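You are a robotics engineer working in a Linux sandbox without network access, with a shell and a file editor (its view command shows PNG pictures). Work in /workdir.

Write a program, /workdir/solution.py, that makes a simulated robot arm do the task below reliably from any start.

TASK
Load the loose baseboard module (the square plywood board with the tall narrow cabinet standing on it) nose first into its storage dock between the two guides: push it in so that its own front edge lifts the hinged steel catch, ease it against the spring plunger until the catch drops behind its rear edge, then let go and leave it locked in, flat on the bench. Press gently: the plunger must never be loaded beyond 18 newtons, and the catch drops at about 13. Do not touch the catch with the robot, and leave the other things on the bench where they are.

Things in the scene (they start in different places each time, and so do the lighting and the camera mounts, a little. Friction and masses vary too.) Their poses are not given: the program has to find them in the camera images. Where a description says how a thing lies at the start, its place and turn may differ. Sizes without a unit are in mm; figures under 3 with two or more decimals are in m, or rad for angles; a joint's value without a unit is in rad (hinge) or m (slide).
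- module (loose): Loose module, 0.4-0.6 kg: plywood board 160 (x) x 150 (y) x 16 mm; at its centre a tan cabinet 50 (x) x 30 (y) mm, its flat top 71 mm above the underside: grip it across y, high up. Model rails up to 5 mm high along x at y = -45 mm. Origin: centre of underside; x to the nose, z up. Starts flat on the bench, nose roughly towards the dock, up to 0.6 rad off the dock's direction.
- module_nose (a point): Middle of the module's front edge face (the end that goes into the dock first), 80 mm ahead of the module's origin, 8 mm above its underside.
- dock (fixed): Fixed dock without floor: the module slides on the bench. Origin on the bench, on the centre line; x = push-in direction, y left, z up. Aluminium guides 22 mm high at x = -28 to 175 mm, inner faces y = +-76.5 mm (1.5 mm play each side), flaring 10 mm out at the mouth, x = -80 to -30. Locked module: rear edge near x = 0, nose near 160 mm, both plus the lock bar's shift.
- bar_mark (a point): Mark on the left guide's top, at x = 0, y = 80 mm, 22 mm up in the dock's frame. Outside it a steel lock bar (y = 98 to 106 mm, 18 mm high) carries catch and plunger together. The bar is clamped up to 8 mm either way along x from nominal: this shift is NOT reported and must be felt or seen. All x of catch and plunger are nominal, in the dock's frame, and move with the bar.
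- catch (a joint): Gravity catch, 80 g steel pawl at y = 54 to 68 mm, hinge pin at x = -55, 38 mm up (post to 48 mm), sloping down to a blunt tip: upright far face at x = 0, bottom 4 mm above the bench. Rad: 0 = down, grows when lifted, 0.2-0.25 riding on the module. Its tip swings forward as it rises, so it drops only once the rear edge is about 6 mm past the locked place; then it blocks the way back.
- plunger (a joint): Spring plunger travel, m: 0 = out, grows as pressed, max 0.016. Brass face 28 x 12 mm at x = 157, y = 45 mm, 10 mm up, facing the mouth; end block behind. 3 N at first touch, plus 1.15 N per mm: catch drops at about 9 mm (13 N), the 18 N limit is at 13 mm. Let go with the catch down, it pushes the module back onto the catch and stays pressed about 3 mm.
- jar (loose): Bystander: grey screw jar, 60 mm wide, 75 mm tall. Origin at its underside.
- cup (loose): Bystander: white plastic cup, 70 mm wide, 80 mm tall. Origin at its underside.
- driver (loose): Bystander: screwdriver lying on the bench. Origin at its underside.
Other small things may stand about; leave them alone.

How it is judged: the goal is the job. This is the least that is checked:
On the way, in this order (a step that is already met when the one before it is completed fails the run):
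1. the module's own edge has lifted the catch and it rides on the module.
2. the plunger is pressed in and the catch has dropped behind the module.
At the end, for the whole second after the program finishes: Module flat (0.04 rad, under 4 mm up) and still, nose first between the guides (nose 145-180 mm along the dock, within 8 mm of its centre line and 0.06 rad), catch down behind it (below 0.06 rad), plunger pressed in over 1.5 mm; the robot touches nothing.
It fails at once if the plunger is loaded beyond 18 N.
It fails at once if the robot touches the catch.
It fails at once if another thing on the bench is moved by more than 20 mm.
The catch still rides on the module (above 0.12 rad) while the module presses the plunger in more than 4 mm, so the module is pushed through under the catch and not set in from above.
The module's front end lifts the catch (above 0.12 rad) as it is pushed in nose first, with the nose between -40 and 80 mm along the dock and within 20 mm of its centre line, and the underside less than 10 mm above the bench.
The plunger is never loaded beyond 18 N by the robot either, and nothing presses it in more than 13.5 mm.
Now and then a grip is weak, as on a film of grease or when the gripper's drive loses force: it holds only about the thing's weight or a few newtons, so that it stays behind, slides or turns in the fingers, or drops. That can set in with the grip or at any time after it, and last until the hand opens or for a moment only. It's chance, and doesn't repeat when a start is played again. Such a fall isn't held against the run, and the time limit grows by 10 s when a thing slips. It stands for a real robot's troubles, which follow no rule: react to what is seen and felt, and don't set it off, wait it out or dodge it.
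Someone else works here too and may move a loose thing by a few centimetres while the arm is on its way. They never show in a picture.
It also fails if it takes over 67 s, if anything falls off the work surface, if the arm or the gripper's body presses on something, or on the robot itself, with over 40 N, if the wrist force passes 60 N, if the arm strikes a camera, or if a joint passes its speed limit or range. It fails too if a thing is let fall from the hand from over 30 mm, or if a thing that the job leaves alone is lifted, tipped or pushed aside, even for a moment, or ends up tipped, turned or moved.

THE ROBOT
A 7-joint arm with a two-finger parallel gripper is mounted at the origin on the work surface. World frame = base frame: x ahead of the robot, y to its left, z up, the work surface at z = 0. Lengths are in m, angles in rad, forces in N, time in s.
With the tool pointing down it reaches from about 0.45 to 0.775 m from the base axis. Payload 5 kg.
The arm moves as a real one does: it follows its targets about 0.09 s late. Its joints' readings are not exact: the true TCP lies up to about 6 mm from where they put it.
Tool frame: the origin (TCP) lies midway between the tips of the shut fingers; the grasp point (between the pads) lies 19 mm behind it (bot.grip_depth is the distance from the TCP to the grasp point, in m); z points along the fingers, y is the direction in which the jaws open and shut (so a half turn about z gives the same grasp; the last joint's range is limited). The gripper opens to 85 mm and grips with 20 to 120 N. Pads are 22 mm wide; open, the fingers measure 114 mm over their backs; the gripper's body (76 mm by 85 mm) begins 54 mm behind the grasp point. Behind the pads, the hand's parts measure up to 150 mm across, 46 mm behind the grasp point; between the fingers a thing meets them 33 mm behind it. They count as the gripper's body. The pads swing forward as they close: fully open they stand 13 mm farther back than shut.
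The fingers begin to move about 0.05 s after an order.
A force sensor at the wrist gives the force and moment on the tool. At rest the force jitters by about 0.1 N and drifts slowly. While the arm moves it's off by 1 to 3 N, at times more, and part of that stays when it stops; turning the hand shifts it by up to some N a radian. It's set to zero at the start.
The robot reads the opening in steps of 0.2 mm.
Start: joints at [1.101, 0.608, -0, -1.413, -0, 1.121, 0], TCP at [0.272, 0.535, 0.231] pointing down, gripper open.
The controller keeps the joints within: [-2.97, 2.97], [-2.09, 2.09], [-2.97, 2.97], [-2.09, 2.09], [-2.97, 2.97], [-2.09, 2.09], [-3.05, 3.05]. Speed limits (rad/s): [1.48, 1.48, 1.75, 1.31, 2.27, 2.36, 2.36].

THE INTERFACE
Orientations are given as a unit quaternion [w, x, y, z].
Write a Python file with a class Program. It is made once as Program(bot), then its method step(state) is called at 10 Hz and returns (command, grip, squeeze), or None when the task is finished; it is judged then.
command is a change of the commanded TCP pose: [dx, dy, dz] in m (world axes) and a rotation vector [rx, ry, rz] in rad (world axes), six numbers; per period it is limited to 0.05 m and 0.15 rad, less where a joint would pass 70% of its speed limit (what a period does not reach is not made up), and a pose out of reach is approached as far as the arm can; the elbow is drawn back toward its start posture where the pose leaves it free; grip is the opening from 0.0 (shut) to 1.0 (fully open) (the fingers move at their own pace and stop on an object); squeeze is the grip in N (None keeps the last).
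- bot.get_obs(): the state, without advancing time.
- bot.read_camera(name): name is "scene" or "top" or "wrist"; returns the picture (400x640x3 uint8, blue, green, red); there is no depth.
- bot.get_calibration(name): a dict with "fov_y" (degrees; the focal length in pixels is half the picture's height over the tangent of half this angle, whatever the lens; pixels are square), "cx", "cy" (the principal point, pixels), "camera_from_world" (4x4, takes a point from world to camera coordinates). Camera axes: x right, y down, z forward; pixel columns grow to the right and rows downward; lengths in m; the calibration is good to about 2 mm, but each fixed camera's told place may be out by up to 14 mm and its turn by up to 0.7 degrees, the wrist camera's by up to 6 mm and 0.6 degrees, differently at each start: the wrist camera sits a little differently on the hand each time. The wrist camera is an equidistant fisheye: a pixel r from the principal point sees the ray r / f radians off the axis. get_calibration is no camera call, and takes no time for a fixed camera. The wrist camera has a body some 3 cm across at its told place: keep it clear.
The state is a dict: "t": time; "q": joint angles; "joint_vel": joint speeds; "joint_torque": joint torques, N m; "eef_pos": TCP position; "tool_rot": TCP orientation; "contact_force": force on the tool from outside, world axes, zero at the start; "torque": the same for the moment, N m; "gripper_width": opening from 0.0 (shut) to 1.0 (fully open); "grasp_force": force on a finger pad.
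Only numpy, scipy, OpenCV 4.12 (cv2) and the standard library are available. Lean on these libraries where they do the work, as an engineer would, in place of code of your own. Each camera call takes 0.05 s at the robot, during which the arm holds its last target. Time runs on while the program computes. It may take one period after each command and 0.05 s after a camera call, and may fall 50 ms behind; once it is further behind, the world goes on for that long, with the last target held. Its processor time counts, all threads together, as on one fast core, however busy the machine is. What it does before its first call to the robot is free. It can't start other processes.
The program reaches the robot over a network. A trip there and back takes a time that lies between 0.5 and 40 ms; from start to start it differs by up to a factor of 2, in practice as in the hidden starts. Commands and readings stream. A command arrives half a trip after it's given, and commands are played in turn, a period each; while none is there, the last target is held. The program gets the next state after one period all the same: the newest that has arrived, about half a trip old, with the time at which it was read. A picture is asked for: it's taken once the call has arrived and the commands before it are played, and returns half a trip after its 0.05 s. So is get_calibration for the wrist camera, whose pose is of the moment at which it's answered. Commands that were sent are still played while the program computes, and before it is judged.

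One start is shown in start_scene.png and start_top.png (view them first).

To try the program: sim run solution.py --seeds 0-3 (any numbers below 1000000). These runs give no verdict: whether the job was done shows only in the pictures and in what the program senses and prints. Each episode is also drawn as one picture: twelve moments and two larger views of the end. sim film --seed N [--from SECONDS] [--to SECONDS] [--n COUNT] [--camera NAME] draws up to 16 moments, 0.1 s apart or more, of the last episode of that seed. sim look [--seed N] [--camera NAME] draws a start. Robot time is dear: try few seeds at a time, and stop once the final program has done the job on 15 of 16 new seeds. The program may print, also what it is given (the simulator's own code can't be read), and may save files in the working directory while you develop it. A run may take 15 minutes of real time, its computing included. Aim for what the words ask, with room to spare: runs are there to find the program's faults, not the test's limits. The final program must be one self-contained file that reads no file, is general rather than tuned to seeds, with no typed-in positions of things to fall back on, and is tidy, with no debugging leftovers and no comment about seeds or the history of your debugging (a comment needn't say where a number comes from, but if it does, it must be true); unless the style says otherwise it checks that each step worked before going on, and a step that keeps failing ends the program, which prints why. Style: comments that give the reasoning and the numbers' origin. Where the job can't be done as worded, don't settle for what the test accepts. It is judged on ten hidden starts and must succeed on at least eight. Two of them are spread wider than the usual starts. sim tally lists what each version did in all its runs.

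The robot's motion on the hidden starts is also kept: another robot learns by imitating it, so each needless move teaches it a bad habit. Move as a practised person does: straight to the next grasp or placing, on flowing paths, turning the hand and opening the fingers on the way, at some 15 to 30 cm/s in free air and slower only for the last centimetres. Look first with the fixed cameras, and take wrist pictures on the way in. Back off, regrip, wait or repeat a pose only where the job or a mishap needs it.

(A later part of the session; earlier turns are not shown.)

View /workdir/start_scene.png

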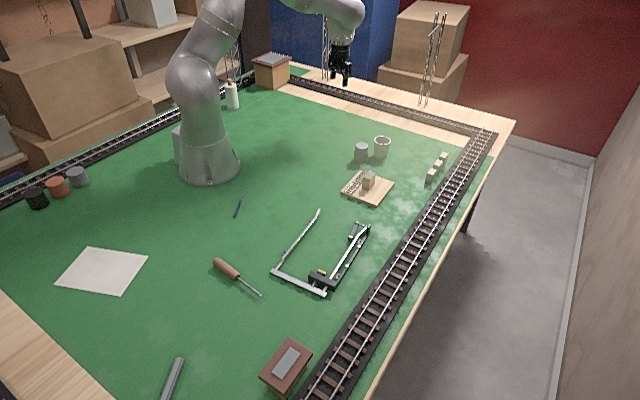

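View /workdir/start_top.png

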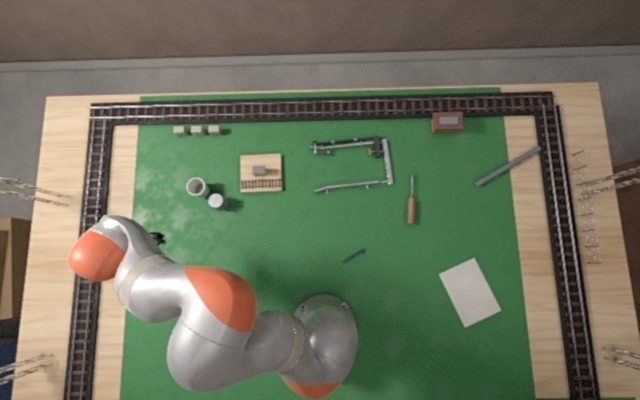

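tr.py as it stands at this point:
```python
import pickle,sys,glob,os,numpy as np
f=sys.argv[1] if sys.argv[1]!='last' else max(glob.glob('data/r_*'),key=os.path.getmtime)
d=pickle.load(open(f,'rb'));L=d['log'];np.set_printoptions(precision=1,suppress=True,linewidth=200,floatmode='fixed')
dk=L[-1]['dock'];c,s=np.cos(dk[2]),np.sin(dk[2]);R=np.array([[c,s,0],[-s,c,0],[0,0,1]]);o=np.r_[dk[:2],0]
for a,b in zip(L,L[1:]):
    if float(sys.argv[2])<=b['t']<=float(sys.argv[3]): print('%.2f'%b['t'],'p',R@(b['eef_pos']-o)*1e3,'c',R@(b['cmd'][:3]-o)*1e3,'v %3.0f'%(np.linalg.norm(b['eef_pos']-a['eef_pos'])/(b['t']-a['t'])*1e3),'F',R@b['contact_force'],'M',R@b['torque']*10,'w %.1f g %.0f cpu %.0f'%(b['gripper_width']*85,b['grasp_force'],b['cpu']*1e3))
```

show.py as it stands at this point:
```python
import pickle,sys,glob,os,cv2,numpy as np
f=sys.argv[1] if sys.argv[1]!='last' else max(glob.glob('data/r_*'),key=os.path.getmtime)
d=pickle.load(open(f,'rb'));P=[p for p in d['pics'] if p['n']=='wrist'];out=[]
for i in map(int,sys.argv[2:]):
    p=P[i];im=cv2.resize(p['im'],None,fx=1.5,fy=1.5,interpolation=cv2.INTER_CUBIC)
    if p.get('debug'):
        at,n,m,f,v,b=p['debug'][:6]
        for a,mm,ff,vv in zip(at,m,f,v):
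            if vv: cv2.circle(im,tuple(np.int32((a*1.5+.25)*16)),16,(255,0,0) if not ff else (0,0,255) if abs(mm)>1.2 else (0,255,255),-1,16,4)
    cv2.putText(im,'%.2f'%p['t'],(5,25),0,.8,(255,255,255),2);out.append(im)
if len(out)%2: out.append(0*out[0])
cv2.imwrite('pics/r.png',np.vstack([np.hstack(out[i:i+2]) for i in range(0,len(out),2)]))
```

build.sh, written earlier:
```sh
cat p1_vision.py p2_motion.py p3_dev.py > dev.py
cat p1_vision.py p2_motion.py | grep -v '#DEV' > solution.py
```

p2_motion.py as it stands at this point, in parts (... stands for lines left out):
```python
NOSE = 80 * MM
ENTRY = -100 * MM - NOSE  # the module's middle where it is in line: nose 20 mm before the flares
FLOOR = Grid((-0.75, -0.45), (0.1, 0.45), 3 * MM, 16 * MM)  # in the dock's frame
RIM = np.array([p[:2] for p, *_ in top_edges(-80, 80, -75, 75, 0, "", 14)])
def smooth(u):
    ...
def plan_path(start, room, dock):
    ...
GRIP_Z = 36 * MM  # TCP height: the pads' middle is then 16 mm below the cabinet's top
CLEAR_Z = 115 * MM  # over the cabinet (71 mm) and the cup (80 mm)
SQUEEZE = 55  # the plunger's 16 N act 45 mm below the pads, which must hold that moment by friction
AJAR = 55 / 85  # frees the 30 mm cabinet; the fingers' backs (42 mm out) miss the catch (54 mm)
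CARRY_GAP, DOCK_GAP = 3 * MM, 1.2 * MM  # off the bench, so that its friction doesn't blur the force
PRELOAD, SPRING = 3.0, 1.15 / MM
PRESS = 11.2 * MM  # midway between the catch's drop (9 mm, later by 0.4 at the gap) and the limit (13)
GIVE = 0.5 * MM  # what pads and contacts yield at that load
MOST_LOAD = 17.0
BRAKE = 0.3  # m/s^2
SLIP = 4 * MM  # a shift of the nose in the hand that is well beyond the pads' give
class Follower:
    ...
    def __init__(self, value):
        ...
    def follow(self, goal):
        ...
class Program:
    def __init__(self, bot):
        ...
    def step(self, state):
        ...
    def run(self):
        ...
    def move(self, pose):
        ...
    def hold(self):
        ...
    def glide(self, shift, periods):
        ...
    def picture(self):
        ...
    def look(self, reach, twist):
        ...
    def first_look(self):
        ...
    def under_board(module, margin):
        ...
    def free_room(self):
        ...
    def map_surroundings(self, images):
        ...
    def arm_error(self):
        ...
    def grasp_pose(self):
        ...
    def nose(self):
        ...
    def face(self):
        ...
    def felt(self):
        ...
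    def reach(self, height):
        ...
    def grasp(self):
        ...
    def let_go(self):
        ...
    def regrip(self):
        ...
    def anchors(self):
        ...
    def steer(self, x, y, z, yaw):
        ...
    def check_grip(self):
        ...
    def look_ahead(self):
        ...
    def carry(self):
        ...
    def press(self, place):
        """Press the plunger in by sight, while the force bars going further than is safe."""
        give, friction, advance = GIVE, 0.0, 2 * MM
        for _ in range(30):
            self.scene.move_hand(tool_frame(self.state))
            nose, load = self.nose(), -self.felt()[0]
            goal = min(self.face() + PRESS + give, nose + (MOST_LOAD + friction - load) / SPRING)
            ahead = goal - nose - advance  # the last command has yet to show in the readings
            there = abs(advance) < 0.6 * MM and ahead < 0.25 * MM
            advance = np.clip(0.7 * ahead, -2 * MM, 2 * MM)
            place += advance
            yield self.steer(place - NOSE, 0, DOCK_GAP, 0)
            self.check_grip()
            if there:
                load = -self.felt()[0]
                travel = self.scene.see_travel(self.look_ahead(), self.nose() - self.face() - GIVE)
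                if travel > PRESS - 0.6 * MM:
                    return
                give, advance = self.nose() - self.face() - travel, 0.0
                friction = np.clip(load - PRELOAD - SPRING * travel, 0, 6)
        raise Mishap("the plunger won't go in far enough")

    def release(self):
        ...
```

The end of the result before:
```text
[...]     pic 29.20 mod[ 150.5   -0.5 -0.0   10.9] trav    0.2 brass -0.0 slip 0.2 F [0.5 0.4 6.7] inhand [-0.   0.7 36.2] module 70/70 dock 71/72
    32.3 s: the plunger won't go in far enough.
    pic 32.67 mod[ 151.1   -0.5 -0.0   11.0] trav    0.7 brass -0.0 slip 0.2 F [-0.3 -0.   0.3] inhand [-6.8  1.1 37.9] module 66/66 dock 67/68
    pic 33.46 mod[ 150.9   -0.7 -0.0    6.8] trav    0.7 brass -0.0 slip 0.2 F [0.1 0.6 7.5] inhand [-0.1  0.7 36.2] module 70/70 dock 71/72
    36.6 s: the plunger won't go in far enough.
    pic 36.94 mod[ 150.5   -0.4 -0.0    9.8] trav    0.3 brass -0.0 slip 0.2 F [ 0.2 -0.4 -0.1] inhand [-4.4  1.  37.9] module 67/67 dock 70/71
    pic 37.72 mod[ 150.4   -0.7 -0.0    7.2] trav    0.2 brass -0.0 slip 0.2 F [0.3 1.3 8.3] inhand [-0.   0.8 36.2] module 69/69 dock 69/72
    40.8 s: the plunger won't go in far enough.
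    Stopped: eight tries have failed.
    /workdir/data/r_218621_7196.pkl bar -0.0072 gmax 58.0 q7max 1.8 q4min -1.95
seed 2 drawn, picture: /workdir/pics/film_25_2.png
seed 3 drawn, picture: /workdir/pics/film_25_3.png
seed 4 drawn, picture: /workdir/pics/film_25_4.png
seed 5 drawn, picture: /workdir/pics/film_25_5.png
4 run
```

```bash
cd /workdir; python3 tr.py data/r_218618_7199.pkl 8.6 12.8; python3 show.py data/r_218618_7199.pkl 9 10 11 19
```

View /workdir/pics/r.png

```text
8.62 p [34.3  3.2 39.2] c [45.9  3.5 39.4] v  82 F [ 0.9 -0.2 -6.5] M [-0.3 -0.6  0.1] w 29.2 g 55 cpu 0
8.72 p [40.2  3.2 39.2] c [50.9  3.5 39.4] v  59 F [ 0.3  0.1 -6.9] M [-0.3 -0.1  0.1] w 29.2 g 55 cpu 0
8.82 p [45.3  3.2 39.2] c [55.9  3.6 39.4] v  51 F [ 0.1 -0.7 -7.0] M [-0.4 -0.0  0.0] w 29.2 g 55 cpu 27
9.00 p [51.2  3.3 39.2] c [58.4  3.7 39.4] v  34 F [-0.8  0.4 -6.8] M [-0.3  1.1  0.0] w 29.2 g 55 cpu 1
9.10 p [55.1  3.4 39.2] c [60.9  3.7 39.5] v  38 F [ 0.7  0.2 -6.6] M [-0.1 -0.5  0.1] w 29.2 g 55 cpu 0
9.20 p [58.0  3.4 39.2] c [61.3  3.8 39.5] v  30 F [ 0.4 -0.4 -6.8] M [-0.0 -0.0  0.2] w 29.2 g 55 cpu 0
9.30 p [60.4  3.5 39.2] c [63.3  3.8 39.5] v  23 F [ 0.9 -0.6 -6.3] M [-0.2 -0.7  0.1] w 29.2 g 55 cpu 0
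9.40 p [61.3  3.5 39.3] c [65.3  3.8 39.5] v   9 F [-0.1 -0.5 -6.7] M [-0.2  0.5 -0.0] w 29.2 g 55 cpu 0
9.50 p [63.0  3.6 39.3] c [67.3  3.8 39.5] v  17 F [ 0.6 -0.1 -6.1] M [-0.3  0.1  0.2] w 29.2 g 55 cpu 0
9.60 p [65.0  3.6 39.3] c [69.3  3.8 39.5] v  20 F [-1.3 -0.7 -5.9] M [-0.7  4.9  1.3] w 29.2 g 55 cpu 0
9.70 p [66.1  3.5 39.2] c [68.3  3.8 39.5] v  12 F [-15.6  -2.0  -2.9] M [-2.1 35.2  5.3] w 29.2 g 56 cpu 1
9.80 p [66.5  3.4 39.1] c [66.3  3.8 39.5] v   5 F [-26.3  -3.2   1.0] M [-3.6 58.5  7.9] w 29.2 g 57 cpu 0
9.90 p [66.2  3.5 39.1] c [67.9  3.8 39.5] v   3 F [-16.1  -0.6  -4.6] M [ 0.2 38.2  6.4] w 29.2 g 56 cpu 0
10.00 p [65.9  3.6 39.1] c [69.9  3.8 39.5] v   4 F [-7.9  0.2 -7.7] M [ 1.1 19.8  3.9] w 29.2 g 55 cpu 1
10.10 p [66.3  3.5 39.1] c [67.9  3.8 39.5] v   5 F [-20.3  -2.0  -2.2] M [-3.4 45.2  6.5] w 29.2 g 56 cpu 0
10.20 p [66.8  3.3 39.1] c [65.9  3.8 39.5] v   5 F [-28.4  -6.1   4.5] M [-7.7 61.7  5.8] w 29.2 g 57 cpu 0
10.30 p [66.3  3.5 39.1] c [67.9  3.8 39.5] v   5 F [-11.3  -1.0  -6.1] M [-1.8 28.3  4.0] w 29.2 g 56 cpu 0
10.40 p [65.9  3.6 39.2] c [69.9  3.8 39.5] v   4 F [-4.1 -0.5 -7.3] M [-1.0 10.5  1.5] w 29.2 g 55 cpu 0
10.50 p [66.5  3.5 39.2] c [67.9  3.8 39.5] v   7 F [-17.7  -2.2  -3.0] M [-2.5 40.7  5.3] w 29.2 g 56 cpu 0
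10.60 p [66.8  3.4 39.2] c [65.9  3.8 39.5] v   3 F [-27.9  -4.7   2.9] M [-5.8 60.0  6.8] w 29.2 g 57 cpu 0
10.70 p [66.4  3.5 39.2] c [67.9  3.8 39.5] v   5 F [-10.4   0.5  -7.9] M [ 1.0 26.8  4.8] w 29.2 g 56 cpu 0
10.80 p [65.9  3.6 39.2] c [69.9  3.8 39.5] v   5 F [-4.1 -0.3 -7.1] M [-0.1  9.8  1.4] w 29.2 g 55 cpu 0
10.90 p [66.5  3.5 39.2] c [67.9  3.8 39.5] v   7 F [-17.3  -1.8  -3.8] M [-2.2 40.5  5.4] w 29.2 g 56 cpu 0
11.00 p [66.8  3.4 39.2] c [65.9  3.8 39.5] v   3 F [-27.5  -4.0   2.6] M [-5.4 60.0  7.0] w 29.2 g 57 cpu 0
11.10 p [66.4  3.5 39.2] c [67.9  3.8 39.5] v   5 F [-10.3   0.9  -8.1] M [ 1.8 26.6  4.7] w 29.2 g 55 cpu 0
11.20 p [65.9  3.6 39.2] c [69.9  3.8 39.5] v   5 F [-4.2 -0.1 -7.0] M [-0.1  9.6  1.4] w 29.2 g 55 cpu 0
11.30 p [66.5  3.5 39.2] c [67.9  3.8 39.5] v   7 F [-17.3  -1.8  -4.1] M [-2.3 40.5  5.4] w 29.2 g 56 cpu 0
11.40 p [66.8  3.4 39.2] c [65.9  3.8 39.5] v   3 F [-27.5  -4.1   2.3] M [-5.3 59.9  7.0] w 29.2 g 57 cpu 0
11.50 p [66.4  3.5 39.2] c [67.9  3.8 39.5] v   5 F [-10.4   0.5  -8.7] M [ 1.8 26.6  4.9] w 29.2 g 55 cpu 1
11.60 p [65.9  3.6 39.2] c [69.9  3.8 39.5] v   5 F [-3.8 -0.4 -7.5] M [-0.5  9.6  1.5] w 29.2 g 55 cpu 0
11.70 p [66.5  3.5 39.2] c [67.9  3.8 39.5] v   7 F [-17.4  -1.8  -3.7] M [-2.2 40.3  5.2] w 29.2 g 56 cpu 0
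11.80 p [66.8  3.3 39.2] c [65.9  3.8 39.5] v   3 F [-27.4  -4.4   2.2] M [-5.2 59.7  7.1] w 29.2 g 57 cpu 0
11.90 p [66.4  3.5 39.2] c [67.9  3.8 39.5] v   5 F [-9.9  0.7 -8.6] M [ 1.8 26.2  4.7] w 29.2 g 55 cpu 1
12.00 p [65.9  3.6 39.2] c [69.9  3.8 39.5] v   5 F [-4.1  0.1 -7.2] M [-0.2  9.4  1.5] w 29.2 g 55 cpu 0
12.10 p [66.6  3.5 39.2] c [68.0  3.8 39.5] v   7 F [-17.2  -1.8  -3.4] M [-2.2 39.9  5.3] w 29.2 g 56 cpu 0
12.20 p [66.9  3.3 39.2] c [66.0  3.8 39.5] v   3 F [-27.4  -4.3   2.0] M [-5.1 60.3  7.2] w 29.2 g 57 cpu 0
12.30 p [66.4  3.5 39.2] c [66.0  3.8 39.5] v   5 F [-10.6   0.7  -8.2] M [ 1.5 27.4  4.9] w 29.2 g 56 cpu 0
12.40 p [65.8  3.5 39.2] c [66.0  3.8 39.5] v   6 F [-2.9 -0.1 -6.9] M [-0.0  8.3  1.4] w 29.2 g 55 cpu 0
12.50 p [65.6  3.5 39.3] c [66.0  3.8 39.5] v   2 F [-0.0 -0.9 -1.5] M [-0.4  0.4 -0.1] w 30.6 g 0 cpu 0
12.60 p [66.0  3.8 39.5] c [65.6  3.6 39.0] v   5 F [ 0.3 -0.2 -0.1] M [-0.1  0.1 -0.0] w 44.9 g 0 cpu 34
12.78 p [65.9  3.8 39.5] c [64.9  3.4 38.0] v   0 F [ 0.5 -0.3 -0.4] M [-0.1  0.1  0.1] w 55.1 g 0 cpu 0
```

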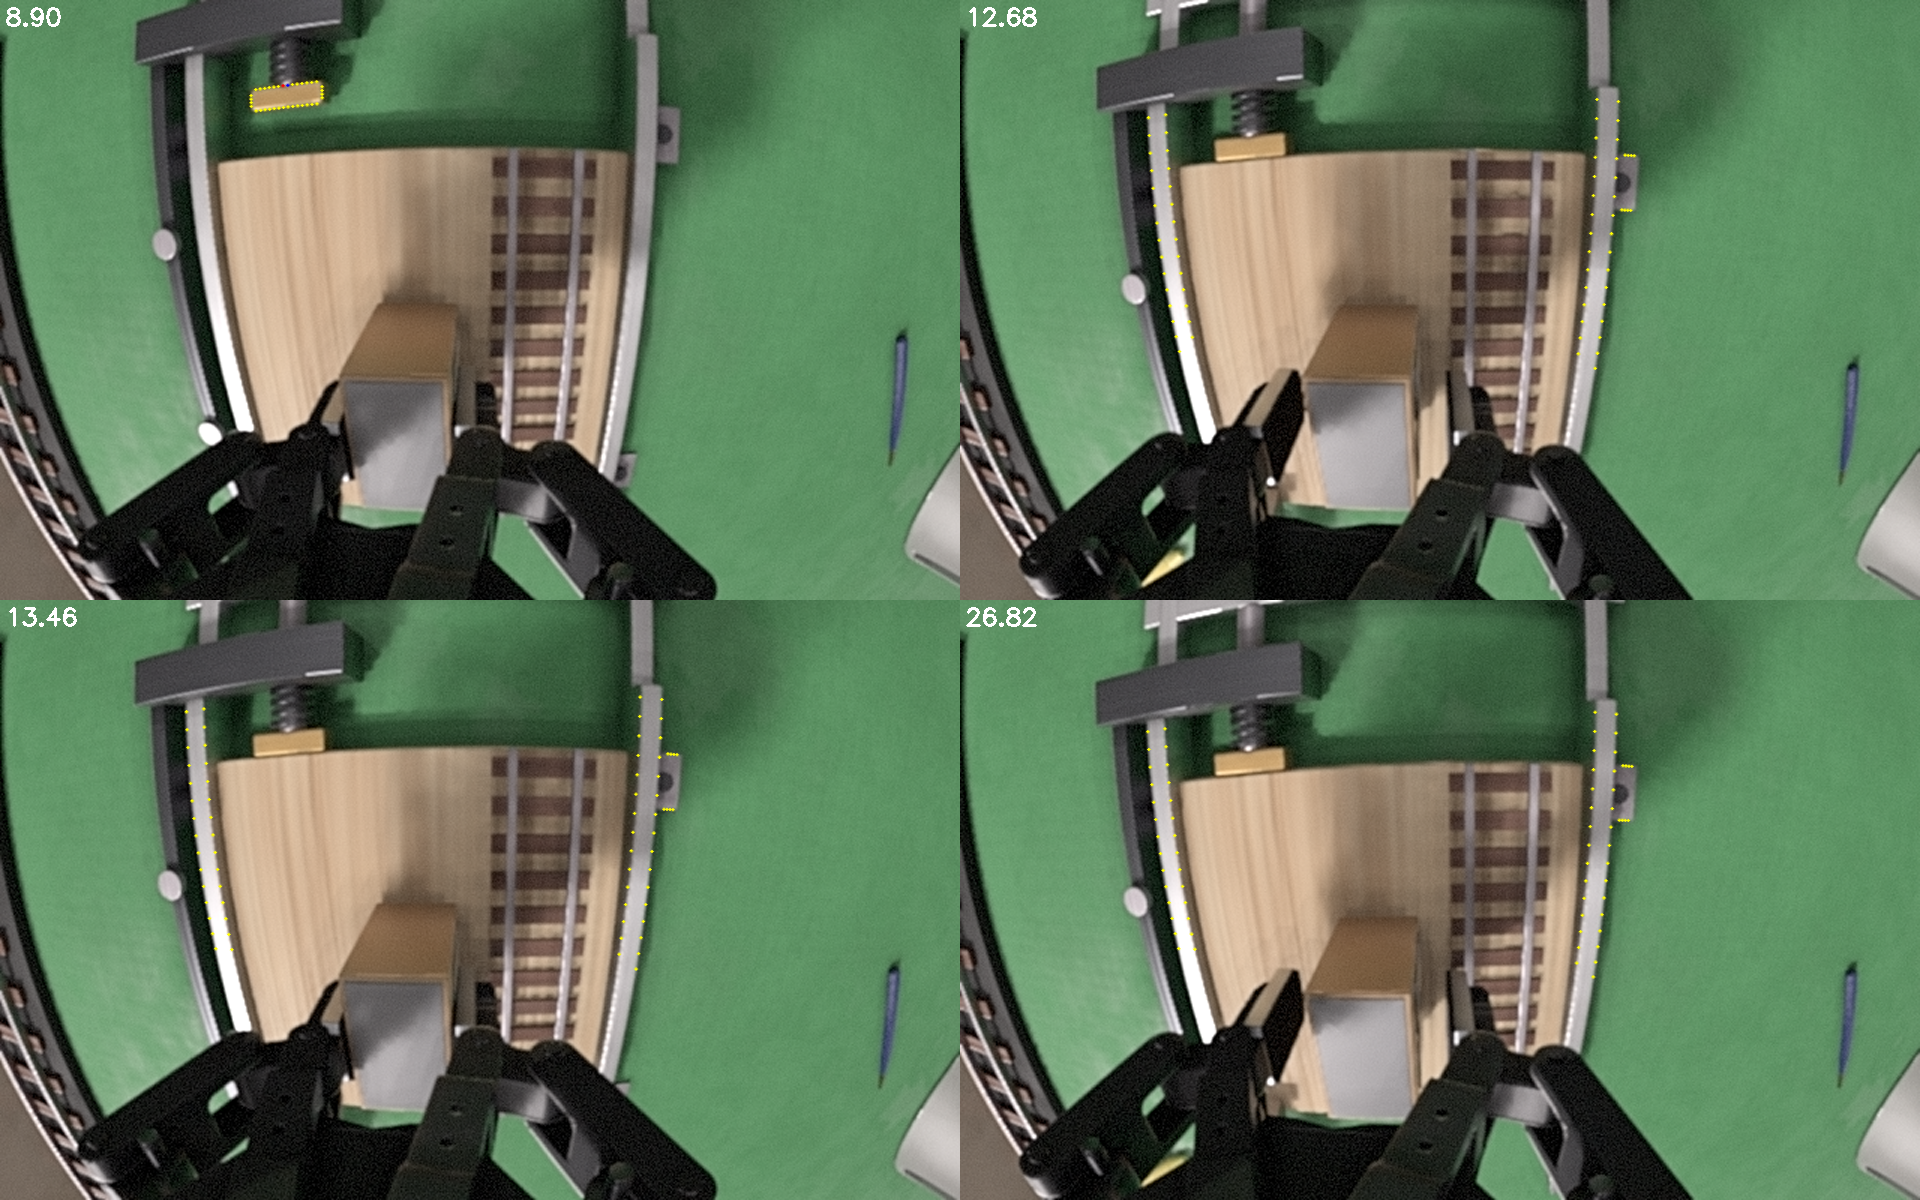

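```bash
cd /workdir; python3 tr.py data/r_218621_7196.pkl 7.8 9.6;echo; python3 tr.py data/r_218594_7204.pkl 8.3 10.2; cat > v5.py <<'E'
import pickle,cv2,numpy as np
r=[]
for f,box in (('data/v01.pkl',(90,0,290,110)),('data/v02.pkl',(90,0,290,110)),('data/v03.pkl',(90,0,290,110))):
    im=pickle.load(open(f,'rb'))['pics'][-1]['im'];r.append(cv2.resize(im[box[1]:box[3],box[0]:box[2]],None,fx=4.5,fy=4.5,interpolation=cv2.INTER_CUBIC))
im=pickle.load(open('data/r_218594_7204.pkl','rb'))['pics'][-1]['im'];r.append(cv2.resize(im[20:130,110:310],None,fx=4.5,fy=4.5,interpolation=cv2.INTER_CUBIC))
cv2.imwrite('pics/r.png',np.vstack([np.hstack(r[:2]),np.hstack(r[2:])]))
E
python3 v5.py
```

View /workdir/pics/r.png

View /workdir/pics/film_25_5.png

```text
7.89 p [55.4  2.5 37.9] c [59.5  2.8 37.9] v  43 F [ 1.2  0.7 -4.8] M [-0.1 -0.7 -0.2] w 29.4 g 55 cpu 0
7.99 p [57.7  2.6 37.9] c [61.4  2.9 37.9] v  23 F [ 0.4  0.9 -4.9] M [ 0.1 -0.4 -0.4] w 29.4 g 55 cpu 0
8.09 p [59.5  2.7 37.8] c [63.4  2.9 37.9] v  18 F [ 0.4  1.0 -4.6] M [ 0.2  0.0 -0.1] w 29.4 g 55 cpu 0
8.19 p [61.4  2.7 37.8] c [65.4  2.9 37.9] v  19 F [ 0.5  0.7 -4.8] M [ 0.2 -0.2 -0.1] w 29.4 g 55 cpu 0
8.29 p [63.3  2.7 37.8] c [67.4  2.9 37.9] v  19 F [-3.1  0.3 -4.2] M [-0.7  7.5  1.0] w 29.4 g 55 cpu 2
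8.39 p [64.6  2.6 37.8] c [65.4  2.9 37.9] v  13 F [-19.4  -1.0  -0.6] M [-2.5 43.8  5.2] w 29.4 g 56 cpu 0
8.49 p [65.2  2.5 37.8] c [63.4  2.9 37.9] v   6 F [-23.3  -1.7  -1.1] M [-4.0 54.5  6.8] w 29.4 g 56 cpu 0
8.59 p [64.5  2.7 37.8] c [65.4  2.9 37.9] v   7 F [-6.9  0.9 -5.9] M [ 0.4 17.8  2.8] w 29.4 g 55 cpu 0
8.69 p [63.8  2.7 37.8] c [67.4  2.9 37.9] v   7 F [-3.8  0.9 -5.6] M [0.2 9.6 1.1] w 29.4 g 55 cpu 0
8.79 p [64.8  2.7 37.8] c [66.3  2.9 37.9] v  10 F [-16.0  -1.2  -1.5] M [-2.7 36.9  4.2] w 29.4 g 56 cpu 0
8.89 p [66.5  2.8 37.9] c [68.3  2.9 37.9] v  17 F [-3.4  0.7 -1.9] M [0.3 9.2 1.3] w 29.2 g 56 cpu 0
8.99 p [66.5  2.8 37.9] c [70.3  2.9 37.9] v   0 F [-4.9  0.1 -1.8] M [-0.0 10.7  1.2] w 29.2 g 56 cpu 0
9.09 p [67.3  2.7 37.9] c [68.3  2.9 38.0] v   8 F [-24.1  -4.0   9.4] M [-5.6 48.3  4.2] w 29.2 g 57 cpu 0
9.19 p [67.5  2.5 38.0] c [66.3  2.9 38.1] v   3 F [-31.1  -5.4  13.0] M [-8.3 62.9  5.6] w 29.2 g 58 cpu 0
9.29 p [67.0  2.7 38.0] c [68.3  2.9 38.1] v   5 F [-9.5 -0.3 -0.7] M [-0.3 21.1  3.1] w 29.2 g 56 cpu 0
9.39 p [66.6  2.8 38.0] c [70.3  2.9 38.1] v   4 F [-3.7  1.0 -4.6] M [1.2 9.5 1.9] w 29.2 g 55 cpu 1
9.49 p [67.4  2.6 38.0] c [68.3  2.9 38.1] v   8 F [-22.4  -2.9   6.4] M [-4.6 47.2  4.8] w 29.2 g 57 cpu 0
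9.59 p [67.7  2.5 38.2] c [66.3  2.8 38.2] v   3 F [-28.8  -4.8   9.6] M [-7.5 60.9  6.5] w 29.2 g 57 cpu 0

8.39 p [58.6  1.3 37.9] c [68.1  1.6 38.0] v  47 F [-0.1  0.1 -5.6] M [-0.1  0.8  0.3] w 29.4 g 55 cpu 0
8.49 p [63.4  1.3 37.8] c [70.0  1.6 37.9] v  48 F [ 0.8  0.3 -5.6] M [-0.1  0.3  0.3] w 29.4 g 55 cpu 0
8.59 p [67.7  1.4 37.8] c [71.4  1.6 37.9] v  43 F [ 0.8 -0.0 -6.1] M [-0.2 -1.3  0.0] w 29.4 g 55 cpu 0
8.69 p [69.9  1.4 37.8] c [73.3  1.6 37.9] v  23 F [ 0.6 -0.5 -5.5] M [-0.2  0.5 -0.0] w 29.4 g 55 cpu 0
8.79 p [71.4  1.4 37.8] c [75.3  1.6 37.9] v  15 F [-0.3 -0.0 -5.1] M [-0.2 -0.2 -0.0] w 29.4 g 55 cpu 1
8.89 p [73.3  1.4 37.8] c [77.3  1.6 37.9] v  19 F [-0.0 -0.3 -5.2] M [-0.3 -0.4 -0.0] w 29.4 g 55 cpu 0
8.99 p [75.2  1.4 37.8] c [79.3  1.6 37.9] v  19 F [-3.7 -1.0 -4.6] M [-0.8  8.0  1.7] w 29.4 g 55 cpu 0
9.09 p [76.9  1.4 37.8] c [81.3  1.6 37.9] v  17 F [-5.3 -1.3 -3.9] M [-1.5 11.7  1.9] w 29.4 g 55 cpu 0
9.19 p [78.8  1.4 37.8] c [83.4  1.6 37.9] v  18 F [-7.3 -1.4 -3.6] M [-2.1 16.0  2.7] w 29.4 g 56 cpu 0
9.29 p [80.6  1.4 37.8] c [85.4  1.6 37.9] v  18 F [-9.2 -1.7 -3.0] M [-2.8 20.1  3.0] w 29.4 g 56 cpu 0
9.39 p [82.4  1.4 37.8] c [86.5  1.6 37.9] v  18 F [-11.4  -2.0  -2.0] M [-3.1 24.8  3.7] w 29.4 g 56 cpu 0
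9.49 p [84.2  1.3 37.8] c [87.0  1.6 37.9] v  17 F [-12.9  -2.9  -1.2] M [-4.2 28.2  3.9] w 29.4 g 56 cpu 1
9.59 p [85.2  1.3 37.8] c [87.3  1.6 37.9] v  11 F [-14.0  -3.1  -1.0] M [-4.3 31.3  4.1] w 29.4 g 56 cpu 0
9.69 p [85.8  1.3 37.8] c [87.3  1.6 37.9] v   5 F [-15.0  -3.1  -0.5] M [-4.8 32.5  4.1] w 29.4 g 56 cpu 0
9.79 p [86.0  1.3 37.8] c [87.3  1.6 37.9] v   2 F [-15.3  -3.2  -0.1] M [-4.7 33.1  4.4] w 29.4 g 56 cpu 27
9.97 p [86.2  1.3 37.8] c [87.3  1.6 37.9] v   1 F [ 0.2  0.3 -0.0] M [0.4 0.3 0.2] w 31.6 g 0 cpu 0
10.07 p [87.3  1.6 37.9] c [87.3  1.6 42.2] v  11 F [ 0.2 -0.4 -0.1] M [ 0.1 -0.2 -0.0] w 46.1 g 0 cpu 0
10.18 p [87.3  1.5 38.5] c [87.3  1.6 53.2] v   6 F [-0.2 -0.4 -0.9] M [ 0.1 -0.0  0.2] w 54.9 g 0 cpu 0
```

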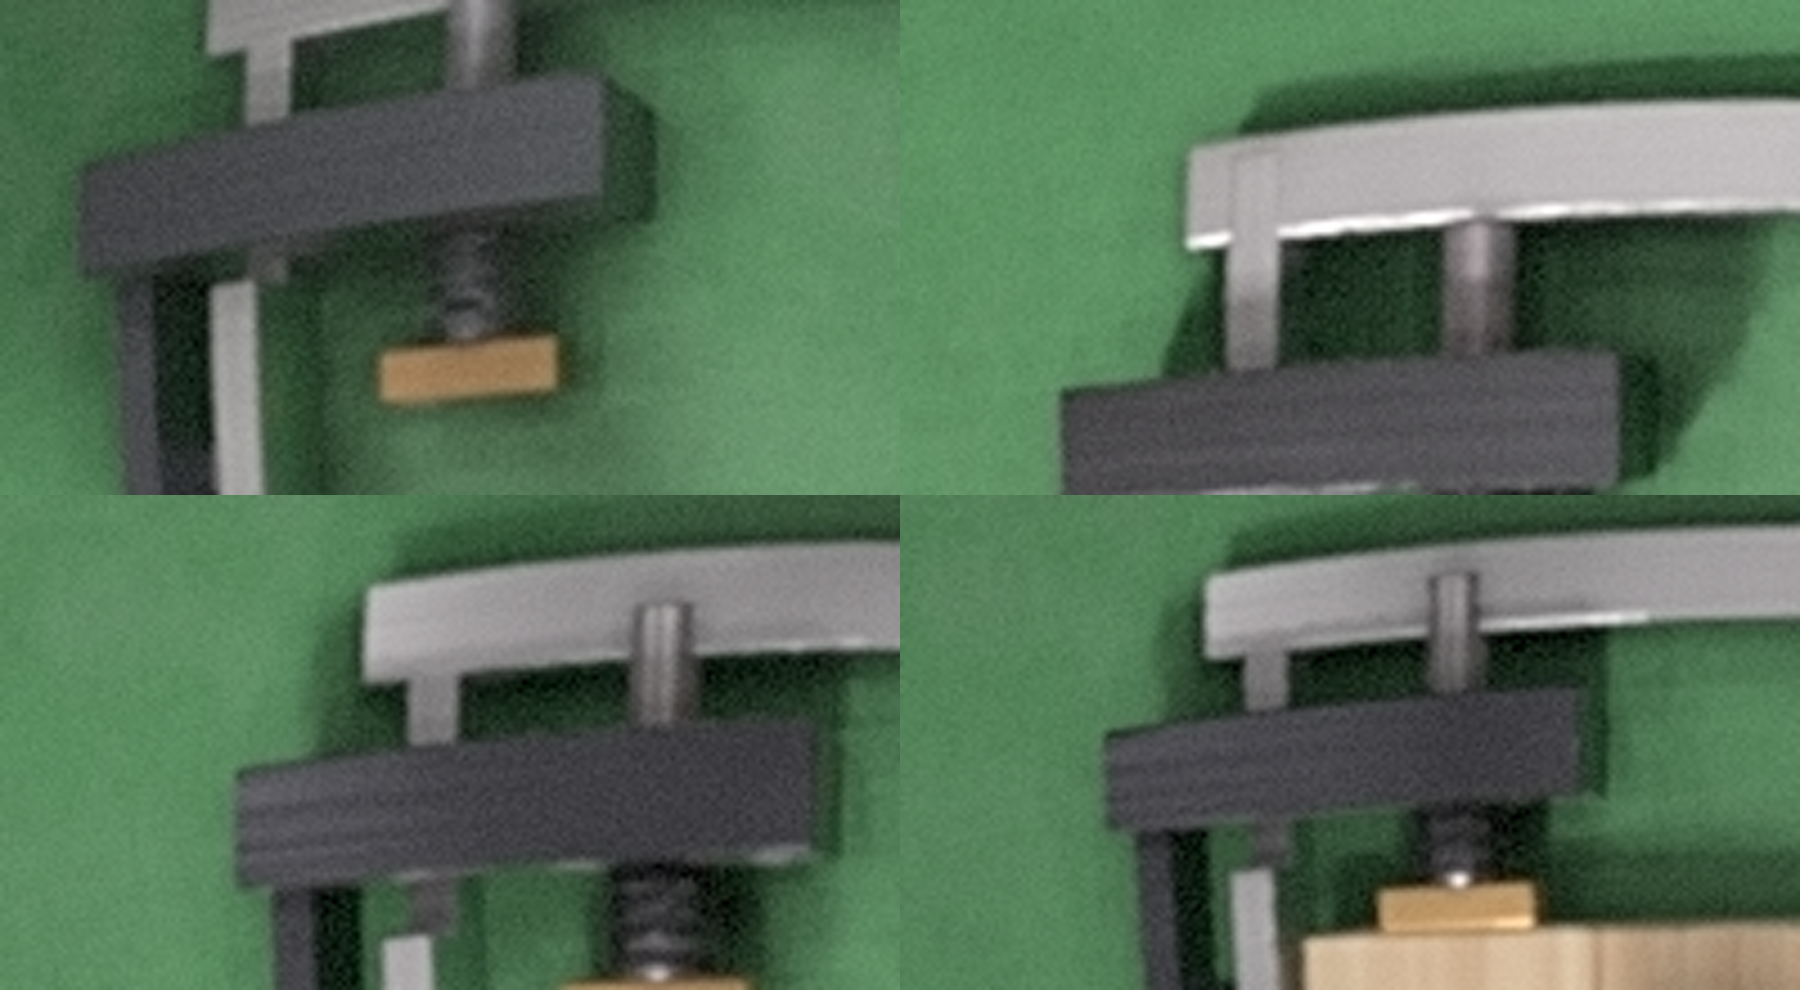

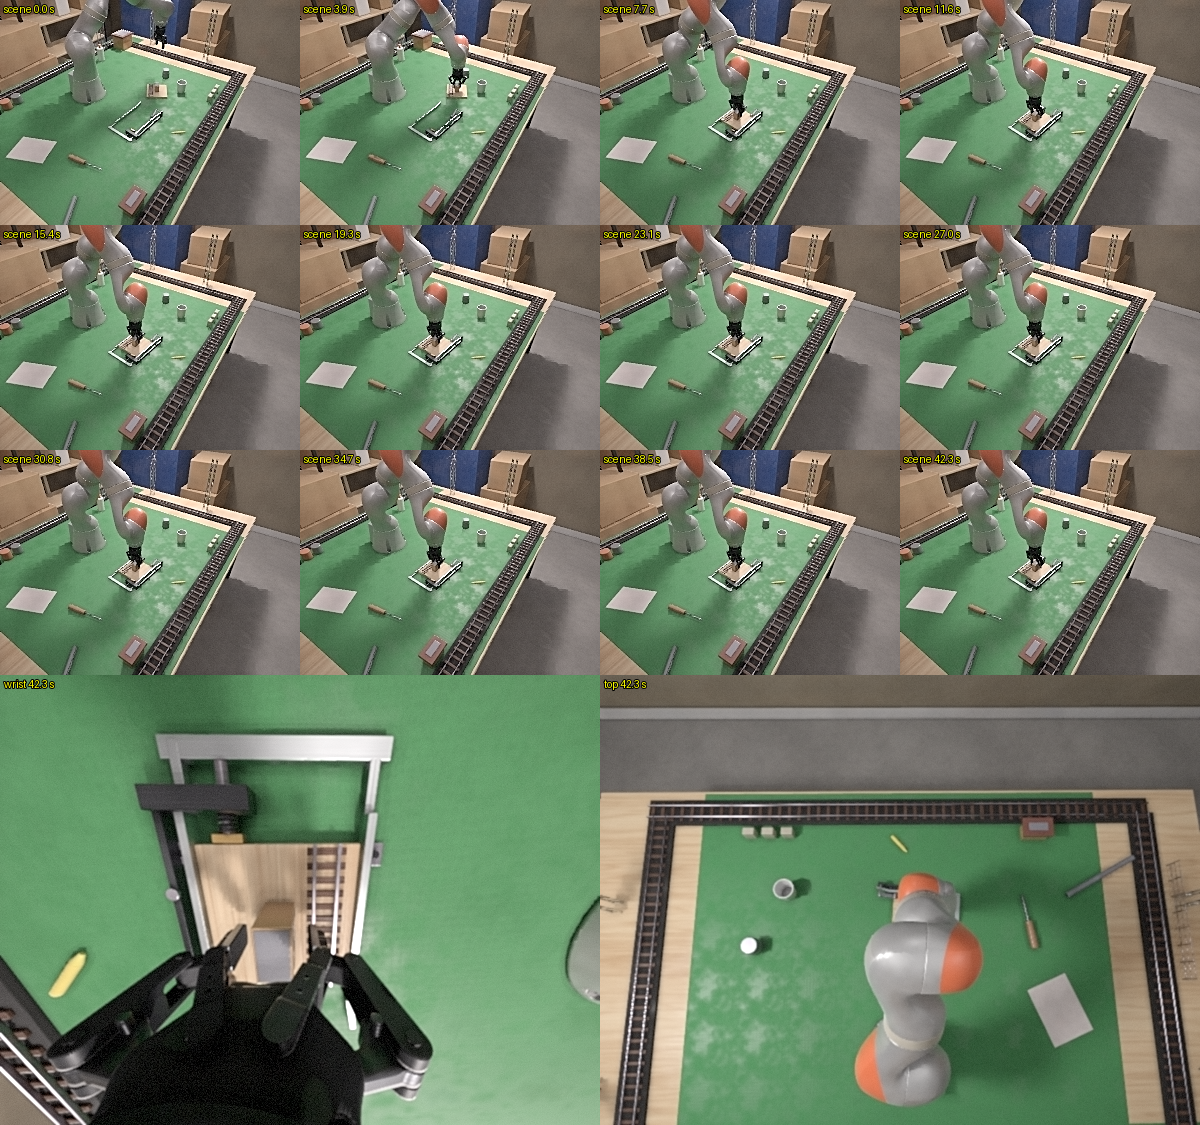

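```bash
cd /workdir; python3 - <<'E'
def rep(a,b):
    global s
    assert a in s,a
    s=s.replace(a,b)
s=open('p2_motion.py').read()
rep('''            advance = np.clip(0.7 * ahead, -2 * MM, 2 * MM)
''','''            depth = nose - self.face()
            if load > PRELOAD + SPRING * max(depth, 0) + 7:
                yield from self.glide(np.r_[turn(self.command[3]) @ (-3 * MM, 0), 0, 0], 2)
                raise Failure(f"the plunger is blocked at {depth / MM:.1f} mm")
            most = 0.5 * MM if -1.5 * MM < depth + advance < 2 * MM else 2 * MM
            advance = np.clip(0.7 * ahead, -0.5 * MM, most)
''')
open('p2_motion.py','w').write(s)
E
sh build.sh; sim run dev.py --seeds 6-13 > out.txt; grep -v -E '^    pic|drawn|printed' out.txt | cut -c1-200; grep -E 'brass 1[0-9]\.' out.txt | cut -c1-170
```

```text
seed 6: ran (12.79 s, 0.18 s of it while the program computed)
  peaks (forces smoothed over 0.04 s; joint_speed as a share of its limit): {'wrist_N': 16.47, 'joint_speed': 0.37}
    path gap0 57 min 24 len 0.069 start [-0.23   0.044 -0.228]
    At rest the plunger is pressed 2.9 mm.
    The module is locked in its dock.
    /workdir/data/r_218758_13562.pkl bar 0.0076 gmax 56.0 q7max 1.89 q4min -1.92
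seed 7: ran (12.74 s, 0.18 s of it while the program computed)
  peaks (forces smoothed over 0.04 s; joint_speed as a share of its limit): {'wrist_N': 16.01, 'joint_speed': 0.44}
    path gap0 24 min 24 len 0.200 start [-0.377 -0.038  0.184]
    At rest the plunger is pressed 3.0 mm.
    The module is locked in its dock.
    /workdir/data/r_218759_13565.pkl bar -0.0035 gmax 56.0 q7max 1.91 q4min -1.62
seed 8: ran (15.02 s, 0.18 s of it while the program computed)
  peaks (forces smoothed over 0.04 s; joint_speed as a share of its limit): {'wrist_N': 16.19, 'joint_speed': 0.38}; upsets: ['module was moved 16 mm at 2.3 s']
    path gap0 68 min 24 len 0.102 start [-0.239  0.082 -0.275]
    10.3 s: the module has slipped 4 mm in the fingers.
    At rest the plunger is pressed 2.6 mm.
    The module is locked in its dock.
    /workdir/data/r_218773_13567.pkl bar 0.0054 gmax 58.0 q7max 1.87 q4min -2.02
seed 9: ran (14.03 s, 0.17 s of it while the program computed)
  peaks (forces smoothed over 0.04 s; joint_speed as a share of its limit): {'wrist_N': 15.62, 'joint_speed': 0.56}; upsets: ['module was moved 22 mm at 2.2 s']
    path gap0 98 min 24 len 0.203 start [-0.279  0.174  0.105]
    7.2 s: the module has slipped 10 mm in the fingers.
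    At rest the plunger is pressed 2.7 mm.
    The module is locked in its dock.
    /workdir/data/r_218771_13570.pkl bar 0.0037 gmax 56.0 q7max 1.52 q4min -1.93
seed 10: ran (12.45 s, 0.18 s of it while the program computed)
  peaks (forces smoothed over 0.04 s; joint_speed as a share of its limit): {'wrist_N': 15.89, 'joint_speed': 0.34}
    path gap0 151 min 24 len 0.152 start [-0.328 -0.033  0.357]
    At rest the plunger is pressed 2.9 mm.
    The module is locked in its dock.
    /workdir/data/r_218778_16440.pkl bar 0.0004 gmax 56.0 q7max 1.57 q4min -1.69
seed 11: ran (10.77 s, 0.19 s of it while the program computed)
  peaks (forces smoothed over 0.04 s; joint_speed as a share of its limit): {'wrist_N': 17.09, 'joint_speed': 0.43}
    path gap0 37 min 24 len 0.220 start [-0.384 -0.08   0.477]
    Stopped: the plunger is blocked at 0.6 mm.
    /workdir/data/r_218784_16591.pkl bar -0.0065 gmax 56.0 q7max 1.82 q4min -2.05
seed 12: ran (12.7 s, 0.19 s of it while the program computed)
  peaks (forces smoothed over 0.04 s; joint_speed as a share of its limit): {'wrist_N': 15.69, 'joint_speed': 0.43}
    path gap0 24 min 24 len 0.120 start [-0.295  0.031 -0.194]
    At rest the plunger is pressed 3.0 mm.
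    The module is locked in its dock.
    /workdir/data/r_218789_18349.pkl bar -0.0024 gmax 56.0 q7max 2.3 q4min -1.99
seed 13: ran (11.18 s, 0.2 s of it while the program computed)
  peaks (forces smoothed over 0.04 s; joint_speed as a share of its limit): {'wrist_N': 20.68, 'joint_speed': 0.43}; upsets: ['module was moved 32 mm at 1.3 s']
    path gap0 35 min 24 len 0.252 start [-0.319 -0.185  0.361]
    Stopped: the plunger is blocked at 1.9 mm.
    /workdir/data/r_218789_18560.pkl bar -0.0069 gmax 56.0 q7max 1.65 q4min -2.08
8 run
    pic 10.21 mod[ 175.9   -0.1  0.6    6.2] trav   11.0 brass 10.5 slip 1.1 F [-15.5  -0.9  -1.3] inhand [-0.2 -0.1 37.1] module 64/66 dock 55/55 brass 14/14
    pic 10.49 mod[ 176.5   -0.1  0.0    4.5] trav   11.7 brass 10.8 slip 1.3 F [-16.3   1.5  -4.5] inhand [-0.3 -0.1 37.9] module 62/65 dock 53/53 brass 13/14
    pic 10.45 mod[ 165.2   -0.1  0.0    3.0] trav   11.6 brass 11.1 slip 0.9 F [-16.2  -2.8   0.2] inhand [-0.1 -0.2 37.2] module 66/66 dock 60/60 brass 14/14
    pic 12.44 mod[ 173.7   -0.4  0.2    3.8] trav   11.1 brass 10.3 slip 0.4 F [-14.7  -1.2  -0.4] inhand [-0.7 -0.1 36.4] module 65/65 dock 54/54 brass 14/14
    pic 12.72 mod[ 174.3   -0.4  0.0    3.4] trav   11.7 brass 10.9 slip 0.6 F [-16.   -2.5  -0.7] inhand [-1.  -0.1 37. ] module 65/65 dock 53/53 brass 14/14
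    pic 11.76 mod[ 172.2   -0.6  0.0    4.8] trav   11.3 brass 10.7 slip 0.6 F [-15.7  -1.3  -2.3] inhand [-0.1  0.1 37.1] module 67/67 dock 55/56 brass 12/14
    pic 10.17 mod[ 168.7   -0.4  0.0    3.1] trav   11.2 brass 10.9 slip 1.0 F [-15.7  -2.3  -2. ] inhand [-0.2 -0.5 37.1] module 64/64 dock 55/57 brass 13/14
    pic 10.40 mod[ 165.9   -0.2  0.0    1.6] trav   11.2 brass 10.7 slip 0.6 F [-15.4  -2.1  -2. ] inhand [-0.5 -0.5 37.9] module 66/66 dock 60/61 brass 14/14
```

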